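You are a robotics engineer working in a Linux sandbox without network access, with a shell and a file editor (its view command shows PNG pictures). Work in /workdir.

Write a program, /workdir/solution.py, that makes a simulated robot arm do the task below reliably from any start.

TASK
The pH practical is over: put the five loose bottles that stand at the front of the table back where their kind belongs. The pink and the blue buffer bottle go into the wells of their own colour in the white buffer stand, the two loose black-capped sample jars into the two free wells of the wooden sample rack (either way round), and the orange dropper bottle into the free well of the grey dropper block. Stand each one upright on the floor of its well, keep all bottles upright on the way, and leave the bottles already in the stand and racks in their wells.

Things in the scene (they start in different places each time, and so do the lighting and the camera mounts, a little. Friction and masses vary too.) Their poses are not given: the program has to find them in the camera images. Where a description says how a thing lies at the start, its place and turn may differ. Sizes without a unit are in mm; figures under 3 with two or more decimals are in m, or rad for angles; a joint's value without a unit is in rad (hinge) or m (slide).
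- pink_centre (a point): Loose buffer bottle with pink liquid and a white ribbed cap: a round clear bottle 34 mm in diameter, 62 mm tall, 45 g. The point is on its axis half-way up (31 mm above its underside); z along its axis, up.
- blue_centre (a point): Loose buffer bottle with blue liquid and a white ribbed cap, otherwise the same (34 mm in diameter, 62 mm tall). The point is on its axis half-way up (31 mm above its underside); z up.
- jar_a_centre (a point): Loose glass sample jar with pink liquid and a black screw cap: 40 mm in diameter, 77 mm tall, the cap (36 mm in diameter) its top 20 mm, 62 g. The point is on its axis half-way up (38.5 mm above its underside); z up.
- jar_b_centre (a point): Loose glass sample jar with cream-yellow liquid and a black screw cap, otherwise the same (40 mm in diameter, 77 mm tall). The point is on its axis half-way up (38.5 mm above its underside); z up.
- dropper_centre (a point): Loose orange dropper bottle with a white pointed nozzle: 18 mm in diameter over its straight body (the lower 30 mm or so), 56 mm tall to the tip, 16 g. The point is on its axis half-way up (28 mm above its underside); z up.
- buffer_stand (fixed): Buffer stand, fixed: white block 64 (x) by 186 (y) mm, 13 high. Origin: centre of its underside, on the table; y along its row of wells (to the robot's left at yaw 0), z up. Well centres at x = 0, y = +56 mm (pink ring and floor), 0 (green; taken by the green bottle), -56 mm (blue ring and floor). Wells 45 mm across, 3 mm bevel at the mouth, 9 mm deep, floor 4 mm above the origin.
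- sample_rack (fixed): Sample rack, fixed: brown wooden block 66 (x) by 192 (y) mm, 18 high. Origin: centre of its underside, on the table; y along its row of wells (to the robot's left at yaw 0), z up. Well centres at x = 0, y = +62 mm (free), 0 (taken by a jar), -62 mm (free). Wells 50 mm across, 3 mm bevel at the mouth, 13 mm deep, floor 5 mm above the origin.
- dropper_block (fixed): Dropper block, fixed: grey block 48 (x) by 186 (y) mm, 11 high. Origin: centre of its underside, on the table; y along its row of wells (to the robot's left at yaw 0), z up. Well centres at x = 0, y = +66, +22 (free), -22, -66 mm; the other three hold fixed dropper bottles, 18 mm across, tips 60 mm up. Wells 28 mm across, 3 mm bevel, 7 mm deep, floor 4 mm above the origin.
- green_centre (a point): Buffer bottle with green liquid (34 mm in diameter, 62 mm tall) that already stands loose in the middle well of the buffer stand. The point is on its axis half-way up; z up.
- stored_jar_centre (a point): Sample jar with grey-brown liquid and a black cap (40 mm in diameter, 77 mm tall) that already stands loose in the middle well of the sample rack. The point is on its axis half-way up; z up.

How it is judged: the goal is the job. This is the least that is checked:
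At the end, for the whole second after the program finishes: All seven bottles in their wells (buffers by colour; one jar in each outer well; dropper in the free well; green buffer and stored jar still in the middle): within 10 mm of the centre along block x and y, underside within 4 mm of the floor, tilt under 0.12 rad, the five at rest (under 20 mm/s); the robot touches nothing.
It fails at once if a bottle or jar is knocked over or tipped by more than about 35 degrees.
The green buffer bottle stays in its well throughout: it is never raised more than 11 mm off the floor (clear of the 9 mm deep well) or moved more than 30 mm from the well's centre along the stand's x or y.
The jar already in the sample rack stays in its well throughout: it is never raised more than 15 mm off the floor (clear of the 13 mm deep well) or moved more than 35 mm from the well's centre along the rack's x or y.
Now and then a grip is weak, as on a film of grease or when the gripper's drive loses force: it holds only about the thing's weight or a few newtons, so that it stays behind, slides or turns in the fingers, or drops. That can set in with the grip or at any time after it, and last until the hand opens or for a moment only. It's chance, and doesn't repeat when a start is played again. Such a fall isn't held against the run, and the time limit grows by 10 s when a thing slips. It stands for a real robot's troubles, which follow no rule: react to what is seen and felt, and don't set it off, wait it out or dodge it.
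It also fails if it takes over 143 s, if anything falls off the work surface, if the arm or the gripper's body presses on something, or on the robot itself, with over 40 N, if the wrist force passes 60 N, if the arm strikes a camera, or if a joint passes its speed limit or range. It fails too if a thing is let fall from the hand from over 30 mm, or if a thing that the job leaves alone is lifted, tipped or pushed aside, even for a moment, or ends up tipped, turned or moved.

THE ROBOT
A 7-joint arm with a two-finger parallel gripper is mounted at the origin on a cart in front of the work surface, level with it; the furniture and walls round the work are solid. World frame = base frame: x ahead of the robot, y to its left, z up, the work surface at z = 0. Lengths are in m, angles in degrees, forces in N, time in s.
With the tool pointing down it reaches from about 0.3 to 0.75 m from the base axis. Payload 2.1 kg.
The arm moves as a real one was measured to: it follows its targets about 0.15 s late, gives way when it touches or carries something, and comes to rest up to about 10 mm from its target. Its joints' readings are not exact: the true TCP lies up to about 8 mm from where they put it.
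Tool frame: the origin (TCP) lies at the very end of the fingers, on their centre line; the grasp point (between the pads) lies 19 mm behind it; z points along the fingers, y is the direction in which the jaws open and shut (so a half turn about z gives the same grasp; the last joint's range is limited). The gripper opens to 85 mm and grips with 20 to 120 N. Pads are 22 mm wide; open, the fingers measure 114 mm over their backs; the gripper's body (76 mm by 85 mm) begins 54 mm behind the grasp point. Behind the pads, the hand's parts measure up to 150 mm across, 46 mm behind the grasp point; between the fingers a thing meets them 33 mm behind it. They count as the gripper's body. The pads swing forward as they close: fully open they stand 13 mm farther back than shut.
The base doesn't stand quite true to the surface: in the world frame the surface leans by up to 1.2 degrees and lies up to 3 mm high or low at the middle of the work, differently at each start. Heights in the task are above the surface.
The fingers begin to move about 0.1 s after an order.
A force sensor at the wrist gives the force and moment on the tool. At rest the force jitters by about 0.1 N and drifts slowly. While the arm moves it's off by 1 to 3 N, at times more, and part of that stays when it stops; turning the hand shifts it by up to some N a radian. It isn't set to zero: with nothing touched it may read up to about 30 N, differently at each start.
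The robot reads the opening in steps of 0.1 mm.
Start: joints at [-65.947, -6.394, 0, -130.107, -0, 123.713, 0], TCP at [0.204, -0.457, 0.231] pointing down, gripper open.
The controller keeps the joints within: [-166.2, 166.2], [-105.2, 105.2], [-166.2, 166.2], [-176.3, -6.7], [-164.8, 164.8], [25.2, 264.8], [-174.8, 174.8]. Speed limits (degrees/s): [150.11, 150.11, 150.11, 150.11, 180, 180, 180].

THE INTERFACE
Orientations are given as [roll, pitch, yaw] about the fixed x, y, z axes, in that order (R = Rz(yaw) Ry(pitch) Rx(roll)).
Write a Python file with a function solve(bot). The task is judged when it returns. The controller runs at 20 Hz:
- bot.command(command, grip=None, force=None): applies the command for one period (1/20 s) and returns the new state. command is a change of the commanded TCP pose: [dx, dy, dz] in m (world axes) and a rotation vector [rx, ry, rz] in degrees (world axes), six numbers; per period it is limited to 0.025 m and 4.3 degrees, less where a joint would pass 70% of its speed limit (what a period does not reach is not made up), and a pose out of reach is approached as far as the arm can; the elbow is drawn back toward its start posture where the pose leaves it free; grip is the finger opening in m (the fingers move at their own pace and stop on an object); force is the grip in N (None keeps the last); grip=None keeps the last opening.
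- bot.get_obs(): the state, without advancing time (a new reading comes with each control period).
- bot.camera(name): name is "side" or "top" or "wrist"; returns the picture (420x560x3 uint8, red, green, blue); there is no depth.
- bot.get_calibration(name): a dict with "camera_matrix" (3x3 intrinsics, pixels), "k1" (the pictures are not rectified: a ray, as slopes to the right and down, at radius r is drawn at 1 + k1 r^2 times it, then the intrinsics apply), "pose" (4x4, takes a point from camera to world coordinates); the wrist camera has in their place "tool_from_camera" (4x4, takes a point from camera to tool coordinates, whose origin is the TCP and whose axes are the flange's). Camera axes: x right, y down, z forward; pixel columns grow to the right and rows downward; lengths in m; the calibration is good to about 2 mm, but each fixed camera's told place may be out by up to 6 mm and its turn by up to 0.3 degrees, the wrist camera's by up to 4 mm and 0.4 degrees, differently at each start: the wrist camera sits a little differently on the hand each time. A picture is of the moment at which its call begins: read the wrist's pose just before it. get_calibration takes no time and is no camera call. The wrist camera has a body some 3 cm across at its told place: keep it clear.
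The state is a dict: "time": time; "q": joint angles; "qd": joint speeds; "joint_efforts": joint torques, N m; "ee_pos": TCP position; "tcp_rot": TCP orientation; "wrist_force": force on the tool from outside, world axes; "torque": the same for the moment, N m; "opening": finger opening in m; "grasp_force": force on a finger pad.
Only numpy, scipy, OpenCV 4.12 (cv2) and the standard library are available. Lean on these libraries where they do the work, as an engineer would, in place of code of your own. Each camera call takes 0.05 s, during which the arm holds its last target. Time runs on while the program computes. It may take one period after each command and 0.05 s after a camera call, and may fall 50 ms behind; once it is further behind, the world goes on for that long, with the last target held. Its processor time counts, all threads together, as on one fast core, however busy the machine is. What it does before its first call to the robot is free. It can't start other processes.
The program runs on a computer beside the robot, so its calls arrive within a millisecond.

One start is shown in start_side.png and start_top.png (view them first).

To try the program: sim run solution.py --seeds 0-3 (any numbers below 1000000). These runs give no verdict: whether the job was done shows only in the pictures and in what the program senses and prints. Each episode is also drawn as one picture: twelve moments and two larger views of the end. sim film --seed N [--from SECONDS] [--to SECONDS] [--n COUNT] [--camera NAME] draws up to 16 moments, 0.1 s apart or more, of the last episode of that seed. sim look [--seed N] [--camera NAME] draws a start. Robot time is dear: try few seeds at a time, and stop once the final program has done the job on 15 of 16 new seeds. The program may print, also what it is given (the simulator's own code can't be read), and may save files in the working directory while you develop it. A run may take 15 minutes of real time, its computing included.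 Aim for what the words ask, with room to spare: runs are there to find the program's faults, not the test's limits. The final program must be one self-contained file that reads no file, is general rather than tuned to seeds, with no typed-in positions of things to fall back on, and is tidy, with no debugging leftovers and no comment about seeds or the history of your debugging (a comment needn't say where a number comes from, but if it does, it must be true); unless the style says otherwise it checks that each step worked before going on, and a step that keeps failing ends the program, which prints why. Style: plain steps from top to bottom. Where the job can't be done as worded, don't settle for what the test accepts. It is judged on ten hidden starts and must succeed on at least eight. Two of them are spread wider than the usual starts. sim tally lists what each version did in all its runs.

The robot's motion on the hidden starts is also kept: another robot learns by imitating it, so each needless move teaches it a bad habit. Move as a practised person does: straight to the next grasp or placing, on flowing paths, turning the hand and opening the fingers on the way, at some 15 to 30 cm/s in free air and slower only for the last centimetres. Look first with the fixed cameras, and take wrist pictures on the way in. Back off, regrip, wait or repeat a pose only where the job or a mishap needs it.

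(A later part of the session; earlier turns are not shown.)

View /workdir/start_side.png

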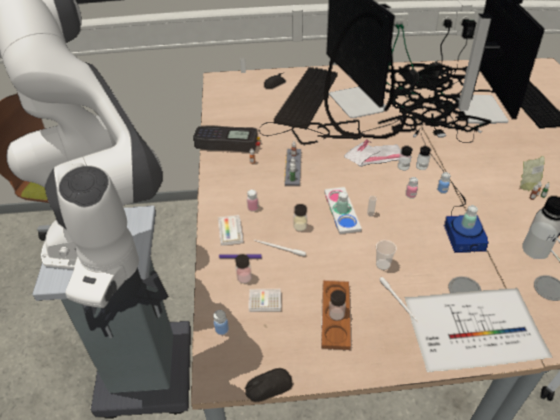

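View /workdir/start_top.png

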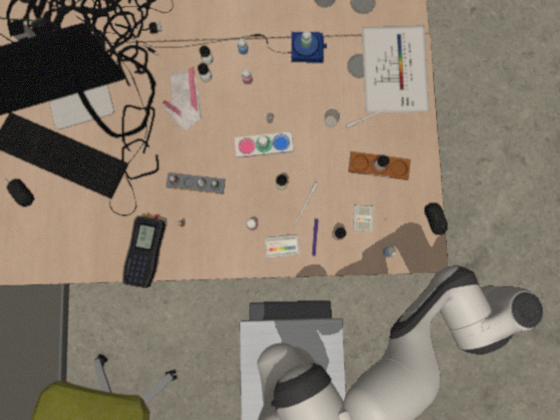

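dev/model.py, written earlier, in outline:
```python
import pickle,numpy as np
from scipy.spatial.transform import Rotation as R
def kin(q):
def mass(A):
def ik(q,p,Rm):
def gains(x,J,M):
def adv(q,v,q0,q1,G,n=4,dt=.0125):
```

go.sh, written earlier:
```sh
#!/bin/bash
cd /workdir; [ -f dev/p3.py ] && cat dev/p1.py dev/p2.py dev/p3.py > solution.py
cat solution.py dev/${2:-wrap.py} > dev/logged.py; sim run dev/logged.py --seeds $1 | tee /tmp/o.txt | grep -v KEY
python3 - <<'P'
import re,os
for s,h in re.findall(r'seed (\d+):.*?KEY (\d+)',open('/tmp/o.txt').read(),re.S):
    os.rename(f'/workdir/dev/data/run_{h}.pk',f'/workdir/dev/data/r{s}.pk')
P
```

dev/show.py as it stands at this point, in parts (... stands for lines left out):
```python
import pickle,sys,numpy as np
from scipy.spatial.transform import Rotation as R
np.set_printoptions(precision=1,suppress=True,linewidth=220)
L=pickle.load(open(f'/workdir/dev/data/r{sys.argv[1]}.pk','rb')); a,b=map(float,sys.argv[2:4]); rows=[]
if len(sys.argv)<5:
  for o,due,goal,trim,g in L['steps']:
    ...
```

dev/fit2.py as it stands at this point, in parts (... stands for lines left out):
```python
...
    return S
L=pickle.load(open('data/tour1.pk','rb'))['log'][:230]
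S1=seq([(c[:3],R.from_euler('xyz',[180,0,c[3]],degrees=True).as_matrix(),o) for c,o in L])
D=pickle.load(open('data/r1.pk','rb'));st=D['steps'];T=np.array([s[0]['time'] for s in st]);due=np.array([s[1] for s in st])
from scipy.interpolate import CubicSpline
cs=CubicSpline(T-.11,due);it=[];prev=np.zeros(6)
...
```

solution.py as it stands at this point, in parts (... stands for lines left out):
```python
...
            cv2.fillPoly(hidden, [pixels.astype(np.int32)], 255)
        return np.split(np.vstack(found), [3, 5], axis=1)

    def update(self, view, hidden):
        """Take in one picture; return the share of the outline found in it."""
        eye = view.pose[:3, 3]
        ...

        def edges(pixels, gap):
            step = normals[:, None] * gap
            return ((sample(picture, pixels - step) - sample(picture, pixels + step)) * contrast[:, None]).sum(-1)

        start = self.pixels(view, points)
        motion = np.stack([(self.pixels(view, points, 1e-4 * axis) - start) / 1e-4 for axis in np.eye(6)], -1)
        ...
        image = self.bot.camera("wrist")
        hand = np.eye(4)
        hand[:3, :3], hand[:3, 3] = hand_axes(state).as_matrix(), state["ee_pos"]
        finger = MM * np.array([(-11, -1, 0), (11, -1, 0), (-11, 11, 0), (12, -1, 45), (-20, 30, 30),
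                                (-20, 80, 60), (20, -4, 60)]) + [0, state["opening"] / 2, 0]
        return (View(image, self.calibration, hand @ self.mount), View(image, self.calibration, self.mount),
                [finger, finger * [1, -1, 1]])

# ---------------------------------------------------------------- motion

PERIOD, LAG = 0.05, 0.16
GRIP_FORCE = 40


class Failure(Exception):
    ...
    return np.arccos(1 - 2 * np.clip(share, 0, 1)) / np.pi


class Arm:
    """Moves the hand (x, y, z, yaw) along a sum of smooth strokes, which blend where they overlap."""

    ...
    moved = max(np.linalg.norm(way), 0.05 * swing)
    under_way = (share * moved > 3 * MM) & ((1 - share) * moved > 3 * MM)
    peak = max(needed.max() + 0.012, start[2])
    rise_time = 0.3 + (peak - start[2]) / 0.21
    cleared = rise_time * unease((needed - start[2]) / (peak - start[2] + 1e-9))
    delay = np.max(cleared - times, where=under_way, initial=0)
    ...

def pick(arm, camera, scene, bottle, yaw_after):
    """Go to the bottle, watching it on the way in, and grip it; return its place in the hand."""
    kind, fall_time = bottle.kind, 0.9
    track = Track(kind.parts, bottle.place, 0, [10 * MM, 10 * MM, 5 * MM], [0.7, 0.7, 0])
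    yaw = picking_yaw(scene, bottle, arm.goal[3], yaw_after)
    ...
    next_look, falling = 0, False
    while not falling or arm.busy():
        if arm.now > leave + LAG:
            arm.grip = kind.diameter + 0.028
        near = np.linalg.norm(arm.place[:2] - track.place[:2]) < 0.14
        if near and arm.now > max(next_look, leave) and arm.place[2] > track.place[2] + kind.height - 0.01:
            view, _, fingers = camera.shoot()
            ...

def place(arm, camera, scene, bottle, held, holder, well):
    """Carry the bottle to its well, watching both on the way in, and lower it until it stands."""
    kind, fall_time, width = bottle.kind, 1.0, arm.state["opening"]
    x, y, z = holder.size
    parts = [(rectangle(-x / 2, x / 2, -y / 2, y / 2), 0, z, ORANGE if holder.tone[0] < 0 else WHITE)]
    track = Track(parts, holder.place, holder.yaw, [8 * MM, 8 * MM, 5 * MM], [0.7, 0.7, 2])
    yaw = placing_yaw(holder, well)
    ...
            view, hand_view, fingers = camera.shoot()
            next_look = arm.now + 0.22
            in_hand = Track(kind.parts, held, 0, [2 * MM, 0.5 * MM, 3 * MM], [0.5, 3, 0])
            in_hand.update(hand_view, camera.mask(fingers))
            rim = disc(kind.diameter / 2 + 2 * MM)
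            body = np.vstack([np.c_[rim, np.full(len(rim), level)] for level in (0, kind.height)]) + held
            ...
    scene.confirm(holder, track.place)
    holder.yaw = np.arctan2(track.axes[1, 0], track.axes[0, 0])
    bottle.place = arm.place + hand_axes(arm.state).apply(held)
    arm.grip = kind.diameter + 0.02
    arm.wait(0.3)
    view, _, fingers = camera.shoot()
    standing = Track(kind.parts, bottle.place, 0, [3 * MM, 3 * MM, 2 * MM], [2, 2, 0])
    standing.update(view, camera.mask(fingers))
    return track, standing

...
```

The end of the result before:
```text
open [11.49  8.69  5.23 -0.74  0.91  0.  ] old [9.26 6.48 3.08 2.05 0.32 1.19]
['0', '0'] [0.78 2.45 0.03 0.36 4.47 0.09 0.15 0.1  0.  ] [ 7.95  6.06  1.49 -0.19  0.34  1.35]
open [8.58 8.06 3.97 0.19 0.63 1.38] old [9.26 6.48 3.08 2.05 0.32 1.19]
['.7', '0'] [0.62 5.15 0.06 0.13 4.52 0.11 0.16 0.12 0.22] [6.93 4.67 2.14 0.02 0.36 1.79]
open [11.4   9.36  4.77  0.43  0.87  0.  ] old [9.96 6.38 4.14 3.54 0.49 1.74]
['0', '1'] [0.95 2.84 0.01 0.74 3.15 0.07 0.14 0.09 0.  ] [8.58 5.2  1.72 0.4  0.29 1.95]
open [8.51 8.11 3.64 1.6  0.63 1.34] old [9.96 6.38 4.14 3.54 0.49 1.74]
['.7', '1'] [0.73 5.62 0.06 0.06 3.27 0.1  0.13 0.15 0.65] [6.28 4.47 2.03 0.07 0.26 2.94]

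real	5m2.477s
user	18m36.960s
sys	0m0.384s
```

```bash
cd /workdir/dev; cat > tune2.py <<'E'
from model import *
from scipy.optimize import least_squares
import sys
np.set_printoptions(precision=2,suppress=True,linewidth=200)
XS=[np.load('x2.npy'),np.r_[np.load('x.npy'),.01]]
ease=lambda s:.5-.5*np.cos(np.pi*np.clip(s,0,1))
def prep(A,B):
    A=np.array(A);d=np.array(B)-A; across=.3+np.linalg.norm(d)/.21; rise=.9; fall=1.1; tf=.45+across-.35
    def plan(t): return np.r_[A+d*ease((t-.45)/across),.03+.09*(ease(t/rise)-ease((t-tf)/fall))]
    Rm=R.from_euler('xyz',[180,0,-90],degrees=True).as_matrix(); q=Q0
    for s in np.linspace(0,1,12): q=ik(q,np.array([.204,-.457,.231])*(1-s)+s*plan(0),Rm)
    T=np.arange(-.5,tf+fall+1,.05);Q=[];Js=[];Ms=[]
    for t in T: q=ik(q,plan(t),Rm);Q.append(q);_,_,J,AA=kin(q);Js.append(J);Ms.append(mass(AA))
    return T,np.array(Q),Js,[np.linalg.pinv(J) for J in Js],[[gains(x,J,M) for J,M in zip(Js,Ms)] for x in XS],tf,fall
W=[prep(*w) for w in [((.32,-.29),(.49,-.2)),((.65,.2),(.42,.18)),((.4,.3),(.68,-.1)),((.6,-.3),(.35,-.1))]]
def episode(c,m,w):
    T,Q,Js,Ji,Gs,tf,fall=w;kp,ki,kd,rp,ri,rd=c[:6];b=np.radians(c[6:13]);a=c[13:20];eps=.02
    P,I,D=np.repeat([kp,rp],3),np.repeat([ki,ri],3),np.repeat([kd,rd],3)
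    q=qc=Q[0];v=q*0;trim=np.zeros(6);pe=trim*0;out=[];fr=v*0;dt=.05
    for k in range(10,len(T)-6):
        G=Gs[m][k-3];J=Js[k-3]
        e=J@((Q[k-1]+Q[k-3]+Q[k-5])/3-q+XS[m][28]*v)
        if tf-.6<T[k]<tf+.6 and k%6==0: qn=qc;dt=.1
        else:
            trim=trim+I*.05*e;push=trim+P*e+D*(e-pe)/dt;pe=e;dt=.05
            qd=(Q[k+1]-Q[k])/.05; fr=np.where(abs(qd)>1e-3,np.tanh(qd/eps),0) if not HOLD else np.clip(fr+qd*.05/.002,-1,1)
            qn=Q[k+1]+Ji[k]@(push+Js[k]@(b*fr+a*qd))
        q,v=adv(q,v,qc,qn,G);out.append(np.r_[T[k],e*1e3,J@(qn-Q[k+1])*1e3 if dt==.05 or not out else out[-1][7:]]);qc=qn
    return np.array(out)
def res(c):
    r=[]
    for m in(0,1):
        for w in W:
            o=episode(c,m,w);T=o[:,0];tf,fall=w[5:];wt=np.where(T>tf+fall,2,np.where((T<.6)|(T>tf+.5),1,.3))
            r+=[(o[:,1:7]*wt[:,None]*[1,1,.5,.1,.1,.02]).ravel(),np.diff(o[:,7:13]*[1,1,1,.1,.1,.1],axis=0).ravel()*.4]
    return np.concatenate(r)
def ev(c):
    out=[]
    for m in(0,1):
        for w in W:
            o=episode(c,m,w);T=o[:,0];tf,fall=w[5:];lat=np.hypot(o[:,1],o[:,2]);out.append([lat[T<.6].max(),lat[T>tf+.6].max(),lat[T>tf+fall].max(),np.hypot(o[:,4],o[:,5])[T>tf+fall].max()*.057])
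    return np.mean(out,0),np.max(out,0)
mode=sys.argv[1];HOLD=mode=='hold'
c0=np.r_[.7,3,.04,.4,4,.06,np.zeros(14)];n={'pid':6,'fr':13,'hold':13,'all':20}[mode];sc=np.r_[.5,3,.05,.5,3,.05,[1]*7,[.05]*7][:n]
f=lambda z:c0+np.r_[z*sc,np.zeros(20-n)]
r=least_squares(lambda z:np.r_[res(f(z)),z*8],np.zeros(n),max_nfev=12);print(mode,f(r.x),*ev(f(r.x)),r.cost)
E
export OMP_NUM_THREADS=1; time (for m in pid fr hold all; do python3 tune2.py $m & done; wait)
```

```text
pid [0.73 2.46 0.03 0.85 5.01 0.08 0.   0.   0.   0.   0.   0.   0.   0.   0.   0.   0.   0.   0.   0.  ] [10.75  6.31  1.82  0.38] [23.59  9.26  2.56  0.52] 5696.783441370331
fr [ 0.62  3.72  0.05  0.42 -0.02  0.08  0.06 -0.15 -0.16  0.05  1.39  0.85  0.1   0.    0.    0.    0.    0.    0.    0.  ] [8.53 4.04 1.53 0.41] [20.95  6.73  2.16  0.54] 4103.684811285864
hold [ 0.72  3.53  0.04  0.64  0.01  0.09  0.43 -0.26 -0.06 -0.2   0.92  0.62  0.51  0.    0.    0.    0.    0.    0.    0.  ] [8.63 4.37 1.74 0.27] [19.6   5.88  2.17  0.35] 4424.517034558961
all [ 0.57  2.21  0.04  0.71  3.28  0.06 -0.09  0.29  0.31  0.04  1.2   1.07  0.15 -0.01  0.02 -0.1   0.05  0.03  0.06 -0.01] [5.44 3.17 1.27 0.25] [9.42 4.83 2.11 0.42] 2654.4534421057415

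real	0m25.506s
user	1m8.983s
sys	0m0.280s
```

```bash
cd /workdir/dev; cat > vis.py <<'E'
import sys,pickle; sys.path.insert(0,'/workdir')
from solution import *
L=pickle.load(open(f'/workdir/dev/data/r{sys.argv[1]}.pk','rb')); ims=[]
for k in map(int,sys.argv[2:]):
    im=L['pics'][k][2].copy()
    for f in L['fits']:
        if f['pic']!=k: continue
        v=View(im,L['cal']['wrist'],f['pose']); t=Track(f['parts'],f['place'],0,[0]*3,[0]*3); t.axes=f['axes']
        for c in cv2.findContours(f['hidden'],cv2.RETR_LIST,1)[0]: cv2.drawContours(im,[c],-1,(255,255,0))
        for u in t.pixels(v,t.outline(v,f['hidden'])[0]): cv2.circle(im,tuple(np.round(u).astype(int)),1,(0,255,0) if f['q'] else (255,0,0),-1)
    cv2.putText(im,f"{k} t={L['pics'][k][1]['time']:.2f}",(5,20),0,.6,(255,255,255),2); ims.append(im)
while len(ims)%3: ims.append(im*0)
cv2.imwrite('/tmp/v.png',np.vstack([np.hstack(ims[i:i+3]) for i in range(0,len(ims),3)])[...,::-1])
E
python3 vis.py 1 8 9 10 12 19 20 21 30 31 32 34 35; python3 -c "
import pickle,numpy as np
L=pickle.load(open('data/r1.pk','rb')); q=np.array([s[0]['q'] for s in L['steps']]); print(q[::40].round())"
```

View /tmp/v.png

```text
[[ -66.   -6.   -0. -130.    0.  124.   -0.]
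 [ -52.   12.    9. -149.   -6.  161.   28.]
 [ -43.   -3.    9. -147.    1.  143.   36.]
 [ -30.   21.    7. -131.   -6.  152.   65.]
 [ -12.   20.    6. -132.   -6.  152.   90.]
 [  -8.    7.    6. -130.   -1.  137.   87.]
 [   5.   38.    4. -100.   -4.  137.   95.]
 [  22.   16.    3. -132.   -1.  147.  143.]
 [  23.   10.    2. -129.   -1.  140.  142.]
 [  16.   40.    2.  -96.   -1.  135.  103.]
 [  21.    1.    3. -147.   -0.  148.  106.]
 [  22.    9.    2. -145.   -1.  155.  106.]]
```

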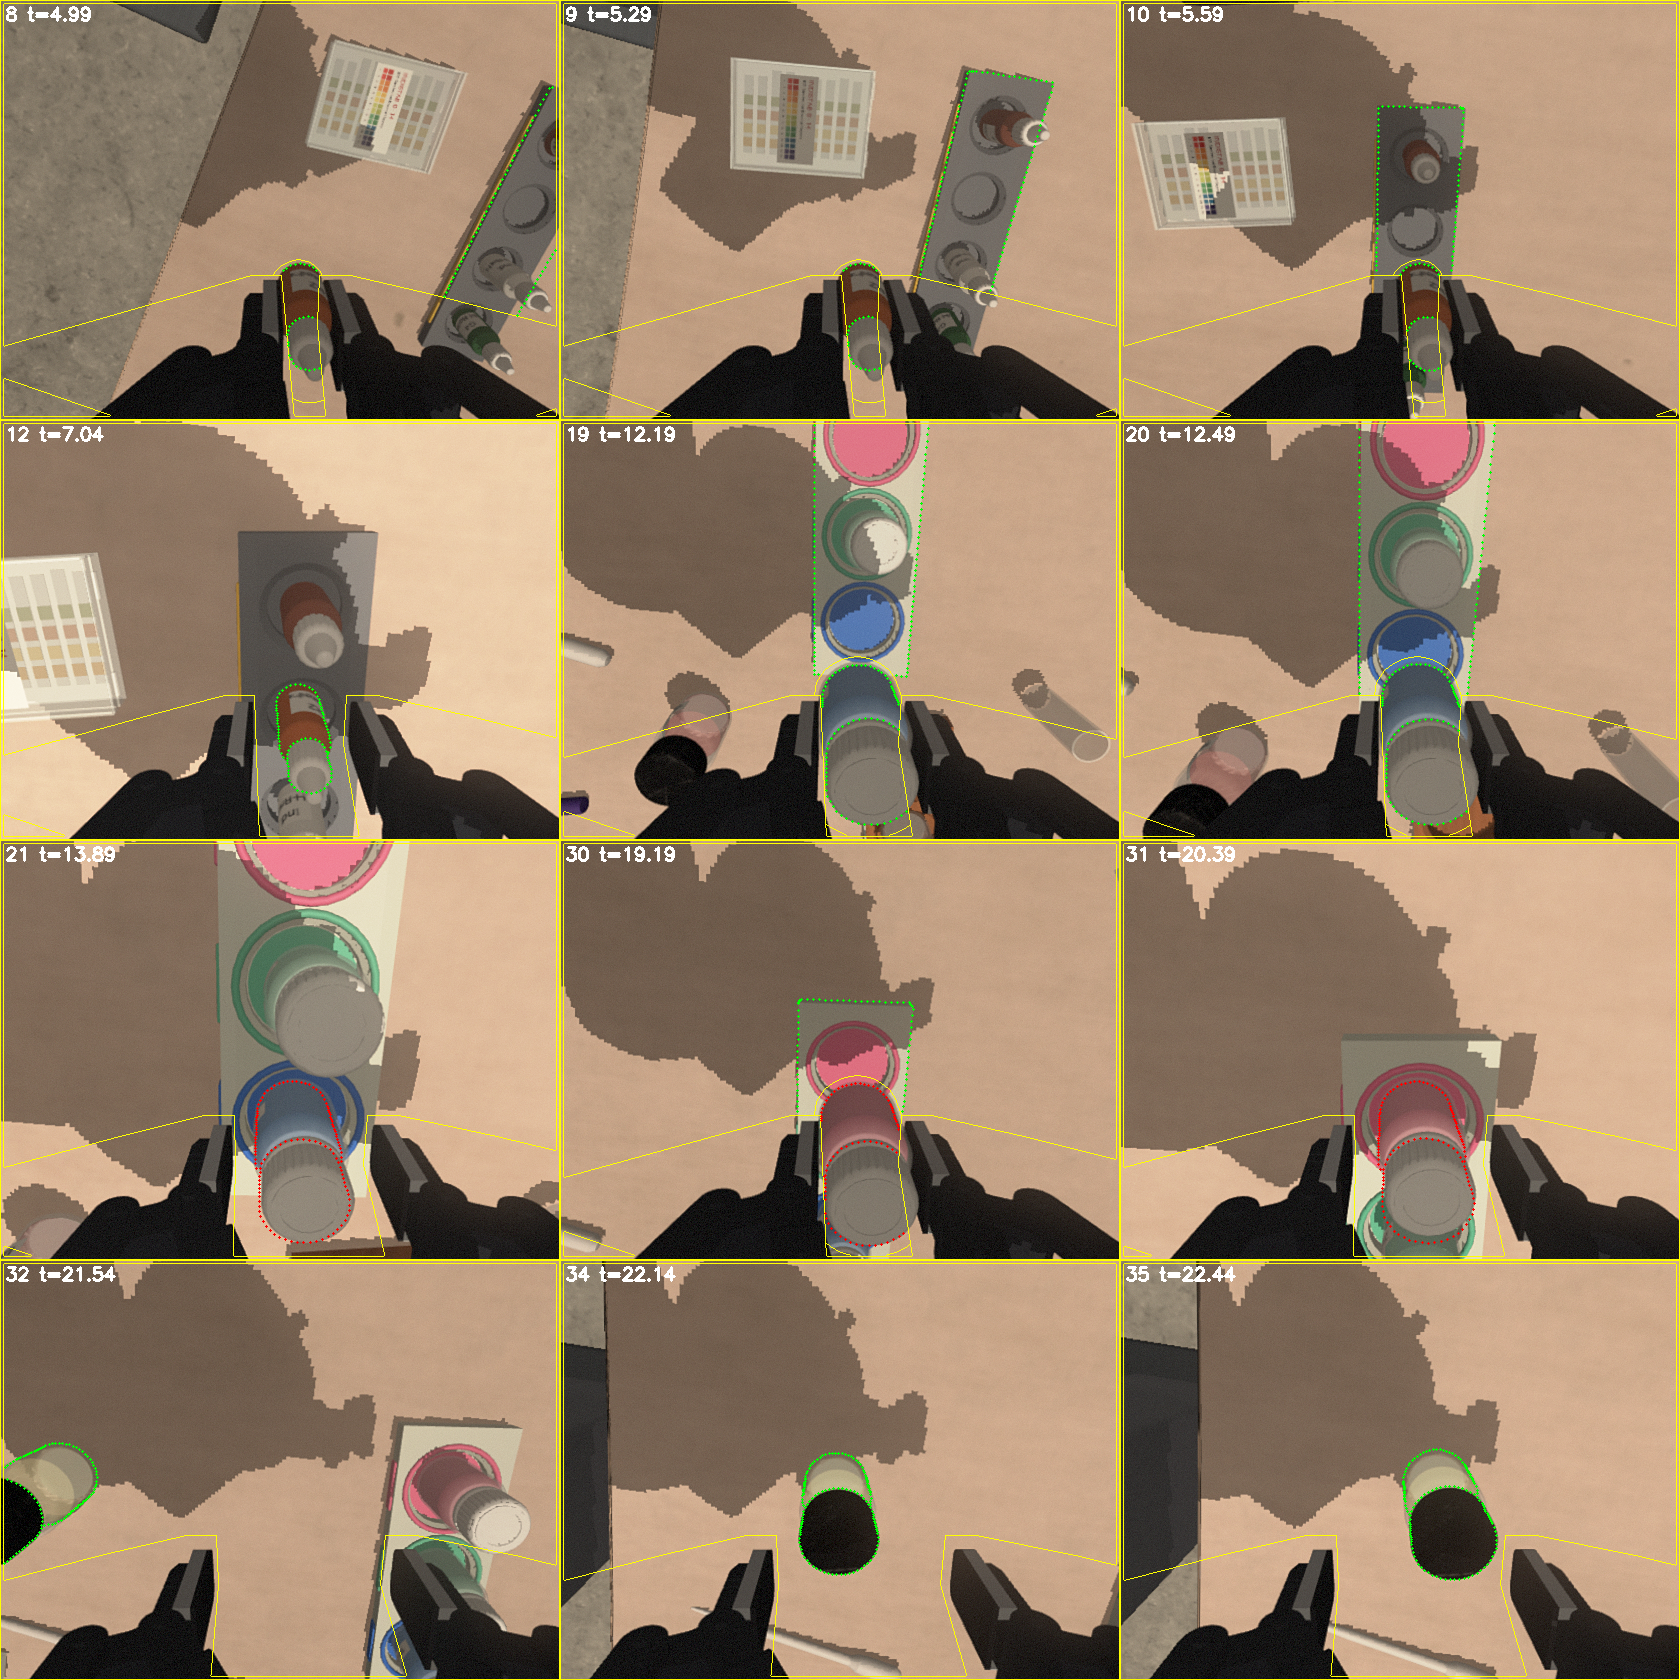

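```bash
cd /workdir; rm dev/p3.py.bak 2>/dev/null; cat dev/p1.py dev/p2.py dev/p3.py > solution.py; mv dev/p3.py dev/p3_old.py; python3 - <<'E'
s=open('solution.py').read()
def rep(a,b,n=1):
    global s
    assert s.count(a)>=1,a
    s=s.replace(a,b)
a=s.index('class Arm:'); b=s.index('def arch(')
s=s[:a]+'''def jacobian(state):
    """How the TCP moves and turns with each joint."""
    frame, axes, origins = np.eye(4), [], []
    for (along, up, twist), angle in zip(LINKS, state["q"]):
        link = np.eye(4)
        link[:3, :3] = Rotation.from_euler("XZ", [twist, angle], degrees=True).as_matrix()
        link[:3, 3] = up * link[:3, 2] + [along, 0, 0]
        frame = frame @ link
        axes.append(frame[:3, 2])
        origins.append(frame[:3, 3])
    return np.c_[np.cross(axes, state["ee_pos"] - np.array(origins)), axes].T


def attitude(pose):
    return Rotation.from_euler("ZY", pose[3:])


def difference(pose, place, axes):
    return np.r_[pose[:3] - place, (attitude(pose) * axes.inv()).as_rotvec()]


class Arm:
    """Moves the hand (x, y, z, yaw, pitch) along a sum of smooth strokes, which blend where they overlap."""

    def __init__(self, bot):
        self.bot, self.state = bot, bot.get_obs()
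        self.sent_place, self.sent_axes = self.place, hand_axes(self.state)
        self.goal = np.r_[self.place, np.radians(self.state["tcp_rot"][2]), 0]
        self.strokes, self.grip = [], None
        self.trim, self.error, self.error_time = np.zeros(6), np.zeros(6), 0.0

    @property
    def now(self):
        return self.bot.get_obs()["time"]

    @property
    def place(self):
        return np.array(self.state["ee_pos"])

    def planned(self, time):
        return self.goal - sum((1 - ease((time - start) / duration)) * change
                               for start, duration, change in self.strokes)

    def stroke(self, duration, delay=0.0, **target):
        goal = np.array([target.get(name, old) for name, old in zip(("x", "y", "z", "yaw", "pitch"), self.goal)])
        self.strokes.append((self.now + delay, duration, goal - self.goal))
        self.goal = goal

    def halt(self, back=0.0):
        self.goal, self.strokes = self.planned(self.now - back), []

    def busy(self):
        return any(start + duration + LAG > self.now for start, duration, _ in self.strokes)

    def tick(self):
        """Send one command, with the joints' friction allowed for and the remaining error fed back."""
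        self.state, now = self.bot.get_obs(), self.now
        due = np.mean([self.planned(now - LAG + offset) for offset in (-0.1, 0, 0.1)], axis=0)
        present, ahead = self.planned(now), self.planned(now + PERIOD)
        error = np.clip(difference(due, self.place, hand_axes(self.state)), -TRIM_LIMIT, TRIM_LIMIT)
        rate = (error - self.error) / max(now - self.error_time, PERIOD)
        self.error, self.error_time = error, now
        self.trim = np.clip(self.trim + GAIN_I * PERIOD * error, -TRIM_LIMIT, TRIM_LIMIT)
        columns = jacobian(self.state)
        speeds = np.linalg.pinv(columns, 0.02) @ difference(ahead, present[:3], attitude(present)) / PERIOD
        push = self.trim + GAIN_P * error + GAIN_D * rate
        push += columns @ (JOINT_FRICTION * np.tanh(speeds / 0.02) + JOINT_DRAG * speeds)
        step = ahead[:3] + push[:3] - self.sent_place
        spin = (Rotation.from_rotvec(push[3:]) * attitude(ahead) * self.sent_axes.inv()).as_rotvec()
        step *= min(1, 0.024 / (np.linalg.norm(step) + 1e-9))
        spin *= min(1, np.radians(4) / (np.linalg.norm(spin) + 1e-9))
        self.sent_place, self.sent_axes = self.sent_place + step, Rotation.from_rotvec(spin) * self.sent_axes
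        self.state = self.bot.command([*step, *np.degrees(spin)], self.grip, GRIP_FORCE)
        self.strokes = [s for s in self.strokes if s[0] + s[1] + 2 * LAG > now]

    def wait(self, seconds):
        for _ in range(round(seconds / PERIOD)):
            self.tick()


'''+s[b:]
rep('''PERIOD, LAG = 0.05, 0.16
GRIP_FORCE = 40
''','''PERIOD, LAG = 0.05, 0.15
GRIP_FORCE = 40
LINKS = ((0, 0.333, 0), (0, 0, -90), (0, 0.316, 90), (0.0825, 0, 90), (-0.0825, 0.384, -90), (0, 0, 90), (0.088, 0, 90))
JOINT_FRICTION = np.radians([0, 0.3, 0.3, 0.05, 1.1, 1.05, 0.4])   # how far a moving joint trails its target
JOINT_DRAG = np.array([-0.01, 0.02, -0.05, 0.05, 0.03, 0.06, 0])    # its lag beyond the arm's, in s
GAIN_P, GAIN_I, GAIN_D = np.repeat([[0.55, 0.6], [2.3, 3.0], [0.04, 0.055]], 3, axis=1)
TRIM_LIMIT = np.repeat([15 * MM, np.radians(3)], 3)
''')
rep("rise_time = 0.3 + (peak - start[2]) / 0.21","rise_time = 0.3 + (peak - start[2]) / 0.17")
rep("bottle.kind, 0.9","bottle.kind, 1.05"); rep("bottle.kind, 1.0, arm","bottle.kind, 1.1, arm")
rep("kind.diameter + 0.028","kind.diameter + 0.032"); rep("kind.diameter + 0.02\n    arm.wait(0.3)","kind.diameter + 0.028\n    arm.wait(0.3)")
rep("def update(self, view, hidden):","def update(self, view, hidden, any_background=False):")
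rep('''            return ((sample(picture, pixels - step) - sample(picture, pixels + step)) * contrast[:, None]).sum(-1)
''','''            jump = sample(picture, pixels - step) - sample(picture, pixels + step)
            if any_background:
                return np.linalg.norm(jump * [0.6, 0.8, 0.5], axis=-1)
            return (jump * contrast[:, None]).sum(-1)
''')
rep("in_hand.update(hand_view, camera.mask(fingers))","in_hand.update(hand_view, camera.mask(fingers), any_background=True)")
rep("standing.update(view, camera.mask(fingers))","standing.update(view, camera.mask(fingers), any_background=True)")
rep("y / 2), 0, z, ORANGE","y / 2), np.array([0, 0, 0, 0.009 if x < 0.05 else 0]), z, ORANGE")
rep("(12, -1, 45), (-20, 30, 30),\n                                (-20, 80, 60)","(12, -1, 45), (-14, 30, 35),\n                                (-14, 70, 60)")
open('solution.py','w').write(s)
E
sed -i 's/s.planned(s.state\[.time.\]+PERIOD-LAG)/np.mean([s.planned(s.state["time"]-LAG+o) for o in (-.1,0,.1)],0)/' dev/wrap.py
dev/go.sh 1; python3 dev/show.py 1 2 9 | cut -c1-150;  python3 dev/show.py 1 9 50 f
```

```text
seed 1: ran (9.84 s, 0.84 s of it while the program computed)
  peaks (forces smoothed over 0.04 s; joint_speed as a share of its limit): {'wrist_N': 23.89, 'joint_speed': 0.35}
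  printed:
    dropper it does not meet the floor of the well 6.9417
    end t=8.4
seed 1 drawn, picture: /workdir/pics/film_28_1.png
1 run
2.09 [ 300.7 -315.8  225.5] err[4.4 2.5 4.1] togo[  19.6   24.  -212.3] rot[  0.   -0.9 -65.7] F[ 3.3 -5.2 -2.9] w50.0 g0
2.14 [ 304.9 -311.3  221.2] err[2.7 2.1 4.4] togo[  15.4   19.6 -208. ] rot[ -0.1  -0.8 -65.7] F[ 2.6 -5.  -1.9] w50.0 g0
2.19 [ 306.9 -307.5  214.8] err[-0.4  1.4  3.5] togo[  13.4   15.7 -201.6] rot[ -0.1  -0.6 -65.8] F[ 2.4 -5.7 -2. ] w50.0 g0
2.24 [ 308.1 -303.5  205.8] err[-3.4  1.1  1. ] togo[  12.1   11.7 -192.6] rot[ -0.1  -0.3 -65.9] F[ 2.  -6.3 -2.9] w50.0 g0
2.29 [ 310.2 -299.8  195.6] err[-4.6  0.9 -1.9] togo[  10.1    8.  -182.4] rot[ -0.   -0.1 -65.9] F[ 1.3 -6.7 -2.3] w50.0 g0
2.29    FIT5 n2 q0.89 [ 320.7 -291.8   -1.5] d[ 0.5  0.  -0.7] sd[0.5 0.6 2.5] rot[-0.4  0.5  0. ]
2.39 [ 317.9 -292.9  176.2] err[-0.7  1.8 -4.7] togo[   2.9    1.2 -163.6] rot[  0.1  -0.3 -65.6] F[ 1.7 -5.9 -3.7] w50.0 g0
2.44 [ 321.5 -290.5  168.8] err[ 2.   2.6 -2.8] togo[  -0.8   -1.2 -156.3] rot[  0.1  -0.3 -65.4] F[ 1.6 -6.3 -3.3] w50.0 g0
2.49 [ 323.3 -290.1  161.8] err[ 3.2  2.1 -0. ] togo[  -2.5   -1.6 -149.3] rot[  0.   -0.5 -65.2] F[ 3.  -5.5 -2.2] w50.0 g0
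2.54 [ 322.6 -290.8  153.5] err[2.2 1.  1.8] togo[  -1.8   -0.9 -141. ] rot[ -0.1  -0.6 -65.2] F[ 1.5 -6.3 -1.8] w50.0 g0
2.59 [ 320.8 -291.4  143.3] err[0.4 0.3 2.2] togo[  -0.    -0.3 -130.8] rot[ -0.2  -0.6 -65.3] F[ 1.5 -6.1 -1.9] w50.0 g0
2.59    FIT6 n2 q0.91 [ 321.6 -291.2   -1.6] d[ 0.9  0.6 -0.1] sd[0.4 0.6 2.1] rot[-0.4  0.6  0. ]
2.69 [ 317.8 -291.1  119.3] err[-2.8  0.6 -0.3] togo[   3.8   -0.1 -106.9] rot[ -0.1  -0.4 -65.4] F[ 0.5 -7.4 -3.4] w50.0 g0
2.74 [ 317.7 -290.5  108.4] err[-2.9  1.2 -0.5] togo[  3.9  -0.6 -95.9] rot[ -0.   -0.3 -65.4] F[-0.2 -7.1 -2.4] w50.0 g0
2.79 [ 319.  -291.    98.6] err[-1.7  0.7  0.3] togo[  2.6  -0.1 -86.1] rot[  0.   -0.3 -65.3] F[ 0.7 -6.8 -2. ] w50.0 g0
2.84 [ 320.4 -291.9   88.9] err[-0.4 -0.2  1. ] togo[  1.2   0.7 -76.5] rot[ -0.   -0.5 -65.3] F[ 1.6 -7.4 -2.8] w50.0 g0
2.89 [ 321.6 -292.3   79.2] err[ 0.7 -0.7  1.3] togo[ -0.    1.1 -66.8] rot[ -0.1  -0.5 -65.3] F[ 1.2 -6.6 -2.6] w50.0 g0
2.89    FIT7 n2 q0.90 [ 322.8 -290.2   -0.5] d[1.2 0.9 1.1] sd[0.4 0.6 1.6] rot[-0.4  0.7  0. ]
2.99 [ 321.9 -290.9   59.6] err[0.6 0.5 0.4] togo[  0.9   0.7 -46.1] rot[ -0.1  -0.2 -65.4] F[ 0.7 -6.8 -4.1] w50.0 g0
3.04 [ 321.4 -290.2   51.2] err[-0.   1.1  0.3] togo[  1.4  -0.  -37.7] rot[  0.    0.  -65.5] F[ 1.3 -7.2 -4. ] w50.0 g0
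3.09 [ 320.8 -290.5   43.9] err[-0.8  0.7  0.6] togo[  2.    0.3 -30.4] rot[  0.1   0.1 -65.6] F[ 1.  -6.7 -4.3] w50.0 g0
3.14 [ 320.2 -291.4   37.2] err[-1.5 -0.3  0.8] togo[  2.6   1.2 -23.7] rot[  0.1   0.  -65.7] F[ 0.9 -7.1 -3.2] w50.0 g0
3.19 [ 319.7 -292.1   31.2] err[-2.2 -1.2  0.7] togo[  3.1   1.9 -17.7] rot[  0.1  -0.1 -65.7] F[ 1.1 -7.3 -4.1] w50.0 g0
3.24 [ 319.7 -292.    25.8] err[-2.4 -1.2  0.4] togo[  3.1   1.8 -12.3] rot[  0.   -0.1 -65.8] F[ 0.7 -6.8 -4.3] w50.0 g0
3.29 [ 320.3 -291.    21.4] err[-2.  -0.3  0. ] togo[ 2.5  0.7 -7.9] rot[ -0.    0.1 -65.8] F[ 1.1 -6.5 -4.2] w50.0 g0
3.34 [ 321.4 -289.6   18.1] err[-1.1  0.9 -0.2] togo[ 1.4 -0.6 -4.6] rot[ -0.    0.2 -65.8] F[ 0.6 -6.9 -4.2] w50.0 g0
3.39 [ 322.6 -288.5   15.9] err[ 0.   1.9 -0.3] togo[ 0.1 -1.7 -2.4] rot[  0.    0.4 -65.8] F[ 1.6 -7.  -3.7] w50.0 g0
3.44 [ 323.2 -287.8   14.7] err[ 0.4  2.4 -0. ] togo[-0.4 -2.4 -1.2] rot[ -0.    0.5 -65.8] F[ 1.7 -6.7 -3.3] w50.0 g0
3.49 [ 323.  -287.9   14.5] err[0.2 2.3 0.5] togo[-0.2 -2.3 -1. ] rot[ -0.1   0.5 -65.9] F[ 1.  -6.3 -3.5] w50.0 g0
3.54 [ 322.3 -288.7   14.5] err[-0.5  1.5  0.9] togo[ 0.5 -1.5 -1. ] rot[ -0.1   0.5 -66. ] F[ 1.  -6.8 -3.5] w50.0 g0
3.59 [ 321.5 -289.6   14.4] err[-1.3  0.6  0.9] togo[ 1.3 -0.6 -0.9] rot[ -0.1   0.5 -66.1] F[ 1.  -6.8 -3.6] w50.0 g0
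3.64 [ 320.9 -290.2   14.4] err[-1.9  0.   0.9] togo[ 1.9 -0.  -0.9] rot[ -0.1   0.5 -66.2] F[ 1.2 -7.2 -3.6] w50.0 g0
3.69 [ 320.9 -290.3   14.3] err[-1.9 -0.   0.8] togo[ 1.9  0.  -0.8] rot[ -0.2   0.5 -66.2] F[ 0.8 -7.2 -3.3] w44.2 g0
3.74 [ 321.3 -289.8   14.3] err[-1.5  0.4  0.8] togo[ 1.5 -0.4 -0.8] rot[ -0.2   0.5 -66.1] F[ 1.3 -6.9 -3.2] w36.7 g0
3.79 [ 321.9 -289.1   14.3] err[-0.9  1.1  0.8] togo[ 0.9 -1.1 -0.8] rot[ -0.2   0.5 -66. ] F[ 1.5 -6.6 -3.3] w29.3 g0
3.84 [ 322.4 -288.5   14.3] err[-0.4  1.7  0.8] togo[ 0.4 -1.7 -0.8] rot[ -0.2   0.5 -65.9] F[ 1.3 -6.4 -3.4] w21.7 g0
3.89 [ 322.8 -288.6   14.4] err[-0.   1.6  0.9] togo[ 0.  -1.6 -0.9] rot[ -0.2   0.4 -65.8] F[ 1.6 -7.  -2.6] w16.9 g39
3.94 [ 322.7 -289.2   14.6] err[-0.1  1.1  1.1] togo[ 0.1 -1.1 -1.1] rot[ -0.2   0.3 -65.9] F[ 1.1 -6.7 -3.8] w16.9 g39
3.99 [ 322.2 -289.9   14.6] err[-0.6  0.3  1.1] togo[168.2  77.6  90. ] rot[ -0.2   0.3 -66. ] F[ 0.7 -6.7 -3.4] w16.9 g39
4.04 [ 321.6 -290.5   14.5] err[-1.2 -0.3  0.7] togo[168.7  78.3  90. ] rot[ -0.3   0.3 -66.1] F[ 0.9 -6.5 -2.2] w16.9 g39
4.09 [ 321.4 -290.8   14.5] err[-1.4 -0.6 -0.1] togo[169.   78.5  90. ] rot[ -0.3   0.3 -66.1] F[ 1.  -6.8 -2. ] w16.9 g39
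4.14 [ 321.6 -290.5   14.5] err[-1.2 -0.3 -1.6] togo[168.8  78.3  90. ] rot[ -0.2   0.3 -66.2] F[ 1.  -6.6 -3.4] w17.8 g6
4.19 [ 322.2 -290.2   14.8] err[-0.6  0.1 -3.9] togo[168.2  77.9  89.8] rot[ -0.1   0.3 -66.3] F[ 0.8 -6.8 -4. ] w18.0 g3
4.24 [ 323.1 -290.2   16. ] err[ 0.3  0.  -6.3] togo[167.3  78.   88.5] rot[ -0.    0.2 -66.5] F[ 1.3 -6.8 -4.5] w18.0 g2
4.29 [ 323.7 -290.7   19. ] err[ 0.9 -0.4 -8.3] togo[166.7  78.4  85.5] rot[  0.    0.2 -66.7] F[ 1.4 -6.5 -4.7] w18.0 g2
4.34 [ 323.7 -291.5   24.3] err[ 0.9 -1.2 -9.1] togo[166.7  79.2  80.2] rot[ -0.    0.1 -66.9] F[ 1.4 -6.9 -4.5] w18.0 g2
4.39 [ 323.4 -292.6   32.1] err[ 0.6 -2.3 -8.3] togo[167.   80.3  72.4] rot[ -0.1   0.1 -66.9] F[ 1.  -6.9 -3.7] w18.0 g2
4.44 [ 323.2 -293.7   42.2] err[ 0.2 -3.6 -5.9] togo[167.2  81.4  62.4] rot[ -0.2   0.1 -66.8] F[ 0.9 -7.5 -3.8] w18.0 g2
4.49 [ 323.5 -294.6   53.8] err[-0.1 -4.7 -2.4] togo[166.9  82.3  50.8] rot[ -0.3   0.  -66.8] F[ 0.7 -6.6 -3.1] w18.0 g2
4.54 [ 324.8 -294.7   65.8] err[-0.1 -5.4  1.6] togo[165.6  82.4  38.7] rot[ -0.2  -0.2 -67. ] F[ 1.5 -7.6 -2.1] w18.0 g2
4.59 [ 327.1 -293.6   77.4] err[-0.1 -5.4  5.1] togo[163.3  81.4  27.2] rot[ -0.1  -0.4 -67.1] F[ 0.7 -8.2 -1.7] w18.0 g2
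4.64 [ 330.3 -291.2   87.3] err[-0.1 -4.6  7.5] togo[160.   78.9  17.3] rot[  0.1  -0.6 -67. ] F[ 1.4 -7.7 -1.9] w18.0 g2
4.69 [ 334.6 -287.9   95.1] err[-0.5 -3.4  8.6] togo[155.8  75.6   9.5] rot[  0.2  -0.7 -67. ] F[ 1.  -8.1 -2.7] w18.0 g2
4.74 [ 340.1 -284.   100.7] err[-1.  -2.2  8.4] togo[150.3  71.7   3.8] rot[  0.3  -0.8 -67.2] F[ 0.8 -7.  -1.8] w18.0 g2
4.79 [ 346.8 -279.8  104.2] err[-1.3 -1.3  7.3] togo[143.6  67.5   0.3] rot[  0.3  -0.8 -67.5] F[ 0.4 -7.9 -2.5] w18.0 g2
4.79    FIT8 n1 q0.90 [ 492.7 -235.2    1.4] d[-0.1 -0.   1.9] sd[2.1 8.  2.5] rot[-0.1 -0.1  6.5]
4.79    FIT8 n2 q0.81 [  1.2   0.5 -12.6] d[0.1 0.5 2.4] sd[0.8 0.3 1.7] rot[-0.1 -0.1  0. ]
4.89 [ 363.5 -270.1  107.4] err[-1.8  0.4  4.9] togo[126.6  57.8  -2.8] rot[  0.4  -0.7 -69. ] F[ 1.9 -6.6 -3.1] w18.0 g2
4.94 [ 371.8 -265.8  107.7] err[-3.1  0.1  3.9] togo[118.2  53.5  -3.1] rot[  0.5  -0.7 -69.7] F[-0.  -6.9 -3.1] w18.0 g2
4.99 [ 381.5 -262.   108. ] err[-3.7 -0.9  3.6] togo[108.5  49.7  -3.4] rot[  0.6  -0.7 -71. ] F[-1.1 -7.8 -2.7] w18.0 g2
5.04 [ 393.4 -257.7  108.7] err[-2.5 -1.5  4.1] togo[96.6 45.4 -4.1] rot[  0.7  -0.7 -72.4] F[-0.9 -7.6 -3.2] w18.0 g2
5.09 [ 406.8 -252.3  109.3] err[ 0.  -1.1  4.8] togo[83.3 40.  -4.8] rot[  0.7  -0.7 -73.8] F[ 0.  -7.3 -2.7] w18.0 g2
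5.09    FIT9 n1 q0.89 [ 491.7 -228.6    1.8] d[-1.   6.7  0.5] sd[0.8 0.3 1.5] rot[-0.4 -0.1  6.1]
5.09    FIT9 n2 q0.84 [  1.2   0.5 -12.6] d[0.1 0.5 2.5] sd[0.8 0.3 1.7] rot[-0.1 -0.1  0. ]
5.19 [ 432.7 -238.6  108.9] err[4.6 2.5 4.3] togo[56.5 33.  -4.3] rot[  0.6  -0.4 -76.1] F[ 3.  -6.4 -1.6] w18.0 g2
5.24 [ 442.1 -232.7  107.2] err[3.7 3.5 2.6] togo[ 47.2  27.1 -82.4] rot[  0.4  -0.2 -76.9] F[ 2.3 -5.3 -4. ] w18.0 g2
5.29 [ 449.9 -228.3  105.1] err[1.9 3.2 0.7] togo[ 39.3  22.7 -80.4] rot[  0.3   0.  -78.1] F[ 0.6 -7.4 -3.6] w18.0 g2
5.34 [ 457.6 -224.8  103.4] err[ 0.8  1.9 -0.7] togo[ 31.6  19.2 -78.6] rot[  0.2   0.  -79.4] F[ 0.1 -7.7 -3.8] w18.0 g2
5.39 [ 465.9 -221.6  102.3] err[ 1.1  0.6 -1. ] togo[ 23.4  16.  -77.5] rot[  0.3  -0.1 -80.7] F[-0.4 -7.6 -4.9] w18.0 g2
5.39    FIT10 n1 q1.00 [ 491.3 -228.     3. ] d[-0.4  0.6  1.1] sd[0.3 0.2 1.1] rot[-0.6  0.   6. ]
5.39    FIT10 n2 q0.68 [  1.3   0.4 -13.3] d[0.2 0.4 1.7] sd[0.9 0.3 1.9] rot[-0.2  0.4  0. ]
5.49 [ 483.  -213.8  101.7] err[5.5 0.2 1.7] togo[  5.9   8.8 -75.9] rot[  0.7  -0.4 -82.4] F[ 2.1 -6.8 -2.9] w18.0 g2
5.54 [ 489.  -209.6  100.7] err[7.1 1.3 3.3] togo[ -0.1   4.6 -74.9] rot[  0.7  -0.4 -82.8] F[ 2.9 -6.7 -1.4] w18.0 g2
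5.59 [ 491.4 -205.8   97.6] err[6.3 2.8 3.5] togo[ -2.5   0.7 -71.8] rot[  0.5  -0.3 -83.3] F[ 2.8 -5.8 -1.7] w18.0 g2
5.64 [ 490.  -202.9   91.9] err[2.8 4.  1.6] togo[ -1.1  -2.1 -66.1] rot[  0.    0.1 -83.7] F[ 2.5 -5.3 -2.6] w18.0 g2
5.69 [ 486.9 -202.5   84.8] err[-1.5  3.5 -1.2] togo[  2.   -2.6 -59. ] rot[ -0.5   0.4 -84.1] F[ 0.6 -6.  -3.8] w18.0 g2
5.69    FIT11 n1 q0.96 [ 491.1 -228.     3.7] d[-0.2  0.   0.7] sd[0.2 0.2 0.7] rot[-0.8  0.1  5.9]
5.69    FIT11 n2 q0.74 [  1.2   0.5 -12.9] d[0.1 0.5 2.1] sd[0.9 0.3 1.9] rot[-0.1  0.1  0. ]
5.79 [ 484.9 -207.5   71.4] err[-4.2 -2.2 -4.9] togo[  4.    2.4 -45. ] rot[ -0.6   0.4 -84.6] F[ 0.6 -7.2 -4.3] w18.0 g2
5.84 [ 485.4 -209.7   66.3] err[-3.6 -4.5 -4.8] togo[  3.5   4.7 -39.9] rot[ -0.4   0.3 -84.6] F[ 0.3 -8.1 -3.8] w18.0 g2
5.89 [ 487.  -210.2   62. ] err[-2.  -5.1 -3.7] togo[  1.9   5.2 -35.6] rot[ -0.1   0.2 -84.6] F[ 0.3 -8.5 -3.5] w18.0 g2
5.94 [ 488.2 -208.1   57.8] err[-0.8 -3.1 -2.5] togo[  0.7   3.1 -31.4] rot[ -0.1   0.2 -84.4] F[ 0.3 -7.9 -3.5] w18.0 g2
5.99 [ 488.8 -204.7   53.4] err[-0.1  0.4 -1.6] togo[  0.1  -0.4 -27. ] rot[ -0.2   0.3 -84.3] F[ 0.1 -7.6 -3. ] w18.0 g2
6.04 [ 489.1 -201.5   48.9] err[ 0.2  3.5 -1. ] togo[ -0.2  -3.5 -22.5] rot[ -0.4   0.4 -84.2] F[ 1.1 -6.5 -2.8] w18.0 g2
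6.09 [ 489.3 -200.3   44.3] err[ 0.5  4.7 -0.8] togo[ -0.5  -4.7 -17.9] rot[ -0.4   0.4 -84.2] F[ 1.3 -5.4 -3.1] w18.0 g2
6.14 [ 489.3 -201.4   39.8] err[ 0.4  3.6 -1. ] togo[ -0.4  -3.6 -13.3] rot[ -0.4   0.3 -84.2] F[ 1.4 -5.5 -3.1] w18.0 g2
6.19 [ 488.8 -204.2   35.4] err[-0.1  0.8 -1.5] togo[  0.1  -0.8 -10. ] rot[ -0.3   0.2 -84.4] F[ 0.9 -6.1 -3.3] w18.0 g2
6.24 [ 487.8 -207.1   31.6] err[-1.1 -2.1 -2. ] togo[ 1.1  2.1 -7.2] rot[ -0.2   0.1 -84.7] F[ 0.4 -7.1 -3.2] w18.0 g2
6.29 [ 486.8 -208.6   28.4] err[-2.1 -3.5 -2.4] togo[ 2.1  3.5 -4.9] rot[ -0.2   0.1 -84.8] F[ 0.5 -8.3 -3.9] w18.0 g2
6.34 [ 486.5 -208.1   26.1] err[-2.3 -3.1 -2.4] togo[ 2.3  3.1 -3.7] rot[ -0.3   0.2 -84.8] F[-0.3 -8.1 -4.1] w18.0 g2
6.39 [ 487.3 -206.    24.9] err[-1.6 -1.  -1.8] togo[ 1.6  1.  -3.5] rot[ -0.3   0.2 -84.6] F[ 0.2 -7.2 -3.8] w18.0 g2
6.44 [ 488.6 -203.4   24.5] err[-0.3  1.6 -0.7] togo[ 0.3 -1.6 -4.1] rot[ -0.2   0.2 -84.3] F[ 1.1 -6.7 -3.7] w18.0 g2
6.49 [ 489.9 -201.4   24.6] err[1.1 3.6 0.6] togo[-1.1 -3.6 -5.2] rot[ -0.1   0.1 -84. ] F[ 1.3 -6.5 -3.5] w18.0 g2
6.54 [ 490.5 -200.9   24.6] err[1.6 4.1 1.7] togo[-1.6 -4.1 -6.2] rot[ -0.1   0.1 -83.9] F[ 1.3 -5.9 -3.1] w18.0 g2
6.59 [ 490.  -202.3   24.2] err[1.1 2.7 2.3] togo[-1.1 -2.7 -6.8] rot[ -0.1  -0.  -84. ] F[ 1.  -6.3 -3. ] w18.0 g2
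6.64 [ 488.7 -204.7   23.2] err[-0.2  0.4  2.3] togo[ 0.2 -0.4 -6.8] rot[ -0.2  -0.1 -84.3] F[ 0.6 -7.2 -2.9] w18.0 g2
6.69 [ 487.4 -207.    21.7] err[-1.5 -2.   1.8] togo[ 1.5  2.  -6.3] rot[ -0.3  -0.1 -84.5] F[-0.  -8.2 -2.5] w18.0 g2
6.74 [ 486.8 -208.1   20. ] err[-2.  -3.1  1.1] togo[ 2.   3.1 -5.6] rot[ -0.3  -0.1 -84.7] F[ 0.3 -8.4 -2.9] w18.0 g2
6.79 [ 487.1 -207.7   18.2] err[-1.8 -2.6  0.3] togo[ 1.8  2.6 -4.8] rot[ -0.2  -0.1 -84.6] F[ 0.1 -7.8 -3.8] w18.0 g2
6.84 [ 488.  -205.9   16.6] err[-0.9 -0.9 -0.4] togo[ 0.9  0.9 -4.1] rot[ -0.1  -0.1 -84.4] F[ 0.5 -7.  -4.2] w18.0 g2
6.89 [ 489.3 -204.1   15.9] err[ 0.4  0.9 -0. ] togo[-0.4 -0.9 -4.5] rot[ -0.   -0.1 -84.2] F[ 0.8 -7.5  0.3] w18.1 g2
6.94 [ 490.3 -203.    16. ] err[1.4 2.  1.1] togo[-1.4 -2.  -5.6] rot[  0.   -0.2 -84.1] F[ 0.8 -6.3 -2.1] w18.1 g1
6.99 [ 490.2 -203.    15.9] err[1.3 2.  4. ] togo[-1.3 -2.  -4. ] rot[  0.   -0.2 -84. ] F[ 1.3 -6.2 -1. ] w18.1 g2
7.04 [ 489.7 -203.9   15.7] err[0.8 1.1 3.8] togo[-0.8 -1.1 -3.8] rot[ -0.   -0.2 -84.1] F[ 1.5 -6.   2.3] w18.1 g4
7.09 [ 489.2 -205.2   15.6] err[ 0.3 -0.2  3.7] togo[-0.3  0.2 -3.7] rot[ -0.1  -0.3 -84.2] F[ 0.9 -6.1  5.6] w18.1 g5
7.14 [ 489.  -206.    15.7] err[ 0.1 -1.   3.8] togo[-0.1  1.  -3.8] rot[ -0.1  -0.3 -84.3] F[ 1.  -6.4  4.1] w18.1 g4
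7.19 [ 489.  -206.2   15.7] err[ 0.1 -1.1  3.8] togo[-0.1  1.1 -3.8] rot[ -0.1  -0.3 -84.3] F[ 0.7 -7.2  3.9] w18.1 g4
7.24 [ 489.  -206.    15.7] err[ 0.1 -1.   3.8] togo[-0.1  1.  -3.8] rot[ -0.1  -0.3 -84.3] F[ 0.4 -7.8  4. ] w18.1 g4
7.29 [ 489.  -206.    15.7] err[ 0.1 -1.   3.8] togo[-0.1  1.  -3.8] rot[ -0.1  -0.3 -84.2] F[ 0.4 -7.6  4.2] w18.1 g4
7.34 [ 489.  -206.1   15.7] err[ 0.1 -1.   3.8] togo[-0.1  1.  -3.8] rot[ -0.1  -0.3 -84.2] F[ 0.4 -7.2  4.5] w18.1 g4
7.39 [ 489.  -206.    15.7] err[ 0.1 -1.   3.8] togo[-0.1  1.  -3.8] rot[ -0.1  -0.3 -84.2] F[ 0.4 -7.4  4.9] w18.1 g5
7.44 [ 489.  -206.    15.7] err[ 0.1 -1.   3.7] togo[-0.1  1.  -3.7] rot[ -0.1  -0.3 -84.2] F[ 0.4 -7.4  5.5] w18.1 g5
7.49 [ 489.  -206.    15.7] err[ 0.1 -1.   3.8] togo[-0.1  1.  -3.8] rot[ -0.   -0.2 -84.2] F[ 0.5 -7.5  6. ] w18.1 g5
7.54 [ 488.9 -206.    15.6] err[ 0.1 -1.   3.7] togo[-0.1  1.  -3.7] rot[ -0.   -0.2 -84.1] F[ 0.4 -7.5  6.6] w18.1 g5
7.59 [ 488.9 -206.    15.6] err[ 0.  -1.   3.7] togo[-0.   1.  -3.7] rot[ -0.   -0.2 -84.1] F[ 0.3 -7.6  7.2] w18.1 g6
7.64 [ 488.9 -205.9   15.6] err[ 0.  -0.9  3.6] togo[-0.   0.9 -3.6] rot[ -0.   -0.2 -84.1] F[ 0.3 -7.7  7.9] w18.1 g6
7.69 [ 488.9 -205.9   15.6] err[ 0.  -0.9  3.6] togo[-0.   0.9 -3.6] rot[ -0.   -0.2 -84.1] F[ 0.2 -7.7  8.4] w18.1 g6
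7.74 [ 488.9 -205.9   15.6] err[ 0.  -0.9  3.6] togo[-0.   0.9 -3.6] rot[ -0.   -0.2 -84.1] F[ 0.1 -7.7  9.2] w18.1 g6
7.79 [ 488.9 -205.9   15.5] err[ 0.  -0.9  3.6] togo[-0.   0.9 -3.6] rot[ -0.   -0.1 -84.1] F[-0.1 -7.7  9.7] w18.1 g7
7.84 [ 488.9 -205.9   15.5] err[ 0.  -0.9  3.6] togo[-0.   0.9 -3.6] rot[ -0.   -0.1 -84.1] F[-0.3 -7.5 10.2] w18.1 g7
7.89 [ 488.9 -205.9   15.5] err[ 0.  -0.9  3.6] togo[-0.   0.9 -3.6] rot[ -0.   -0.1 -84. ] F[-0.3 -7.6 10.6] w18.1 g7
7.94 [ 488.9 -205.9   15.4] err[-0.  -0.8  3.5] togo[ 0.   0.8 -3.5] rot[ -0.   -0.1 -84. ] F[-0.4 -7.6 11.3] w18.1 g7
7.99 [ 488.9 -205.9   15.4] err[ 0.  -0.9  3.5] togo[-0.   0.9 -3.5] rot[ -0.   -0.1 -84. ] F[-0.5 -7.6 11.8] w18.1 g8
8.04 [ 488.9 -205.9   15.4] err[ 0.  -0.9  3.5] togo[-0.   0.9 -3.5] rot[ -0.   -0.1 -84. ] F[-0.7 -7.8 12.2] w18.1 g8
8.09 [ 488.9 -205.8   15.4] err[-0.  -0.8  3.5] togo[ 0.   0.8 -3.5] rot[ -0.   -0.1 -84. ] F[-0.7 -7.8 12.5] w18.1 g8
8.14 [ 489.  -205.8   15.4] err[ 0.1 -0.8  3.5] togo[-0.1  0.8 -3.5] rot[ -0.   -0.1 -84. ] F[-0.7 -7.8 12.9] w18.2 g8
8.19 [ 488.9 -205.8   15.4] err[ 0.  -0.8  3.5] togo[-0.   0.8 -3.5] rot[ -0.   -0.1 -84. ] F[-0.8 -7.7 13.1] w18.2 g8
8.24 [ 488.9 -205.8   15.4] err[ 0.1 -0.8  3.5] togo[-0.1  0.8 -3.5] rot[ -0.   -0.1 -84. ] F[-0.8 -7.8 13.4] w18.2 g8
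8.29 [ 489.  -205.9   15.5] err[ 0.1 -0.8  3.6] togo[-0.1  0.8 -3.6] rot[ -0.   -0.1 -84. ] F[-3.3 -6.8 16.5] w17.0 g44
8.34 [ 489.  -205.9   15.5] err[ 0.1 -0.9  3.6] togo[-0.1  0.9 -3.6] rot[  0.   -0.1 -84. ] F[-3.4 -6.9 17.2] w17.0 g44
8.39 [ 489.  -205.8   15.5] err[ 0.1 -0.8  3.5] togo[-0.1  0.8 -3.5] rot[  0.   -0.1 -84. ] F[-3.6 -7.  18. ] w17.0 g44
8.44 [ 489.  -205.8   15.4] err[ 0.1 -0.8  3.5] togo[-0.1  0.8 -3.5] rot[ -0.  -0. -84.] F[-3.8 -6.9 18.7] w17.0 g44
```

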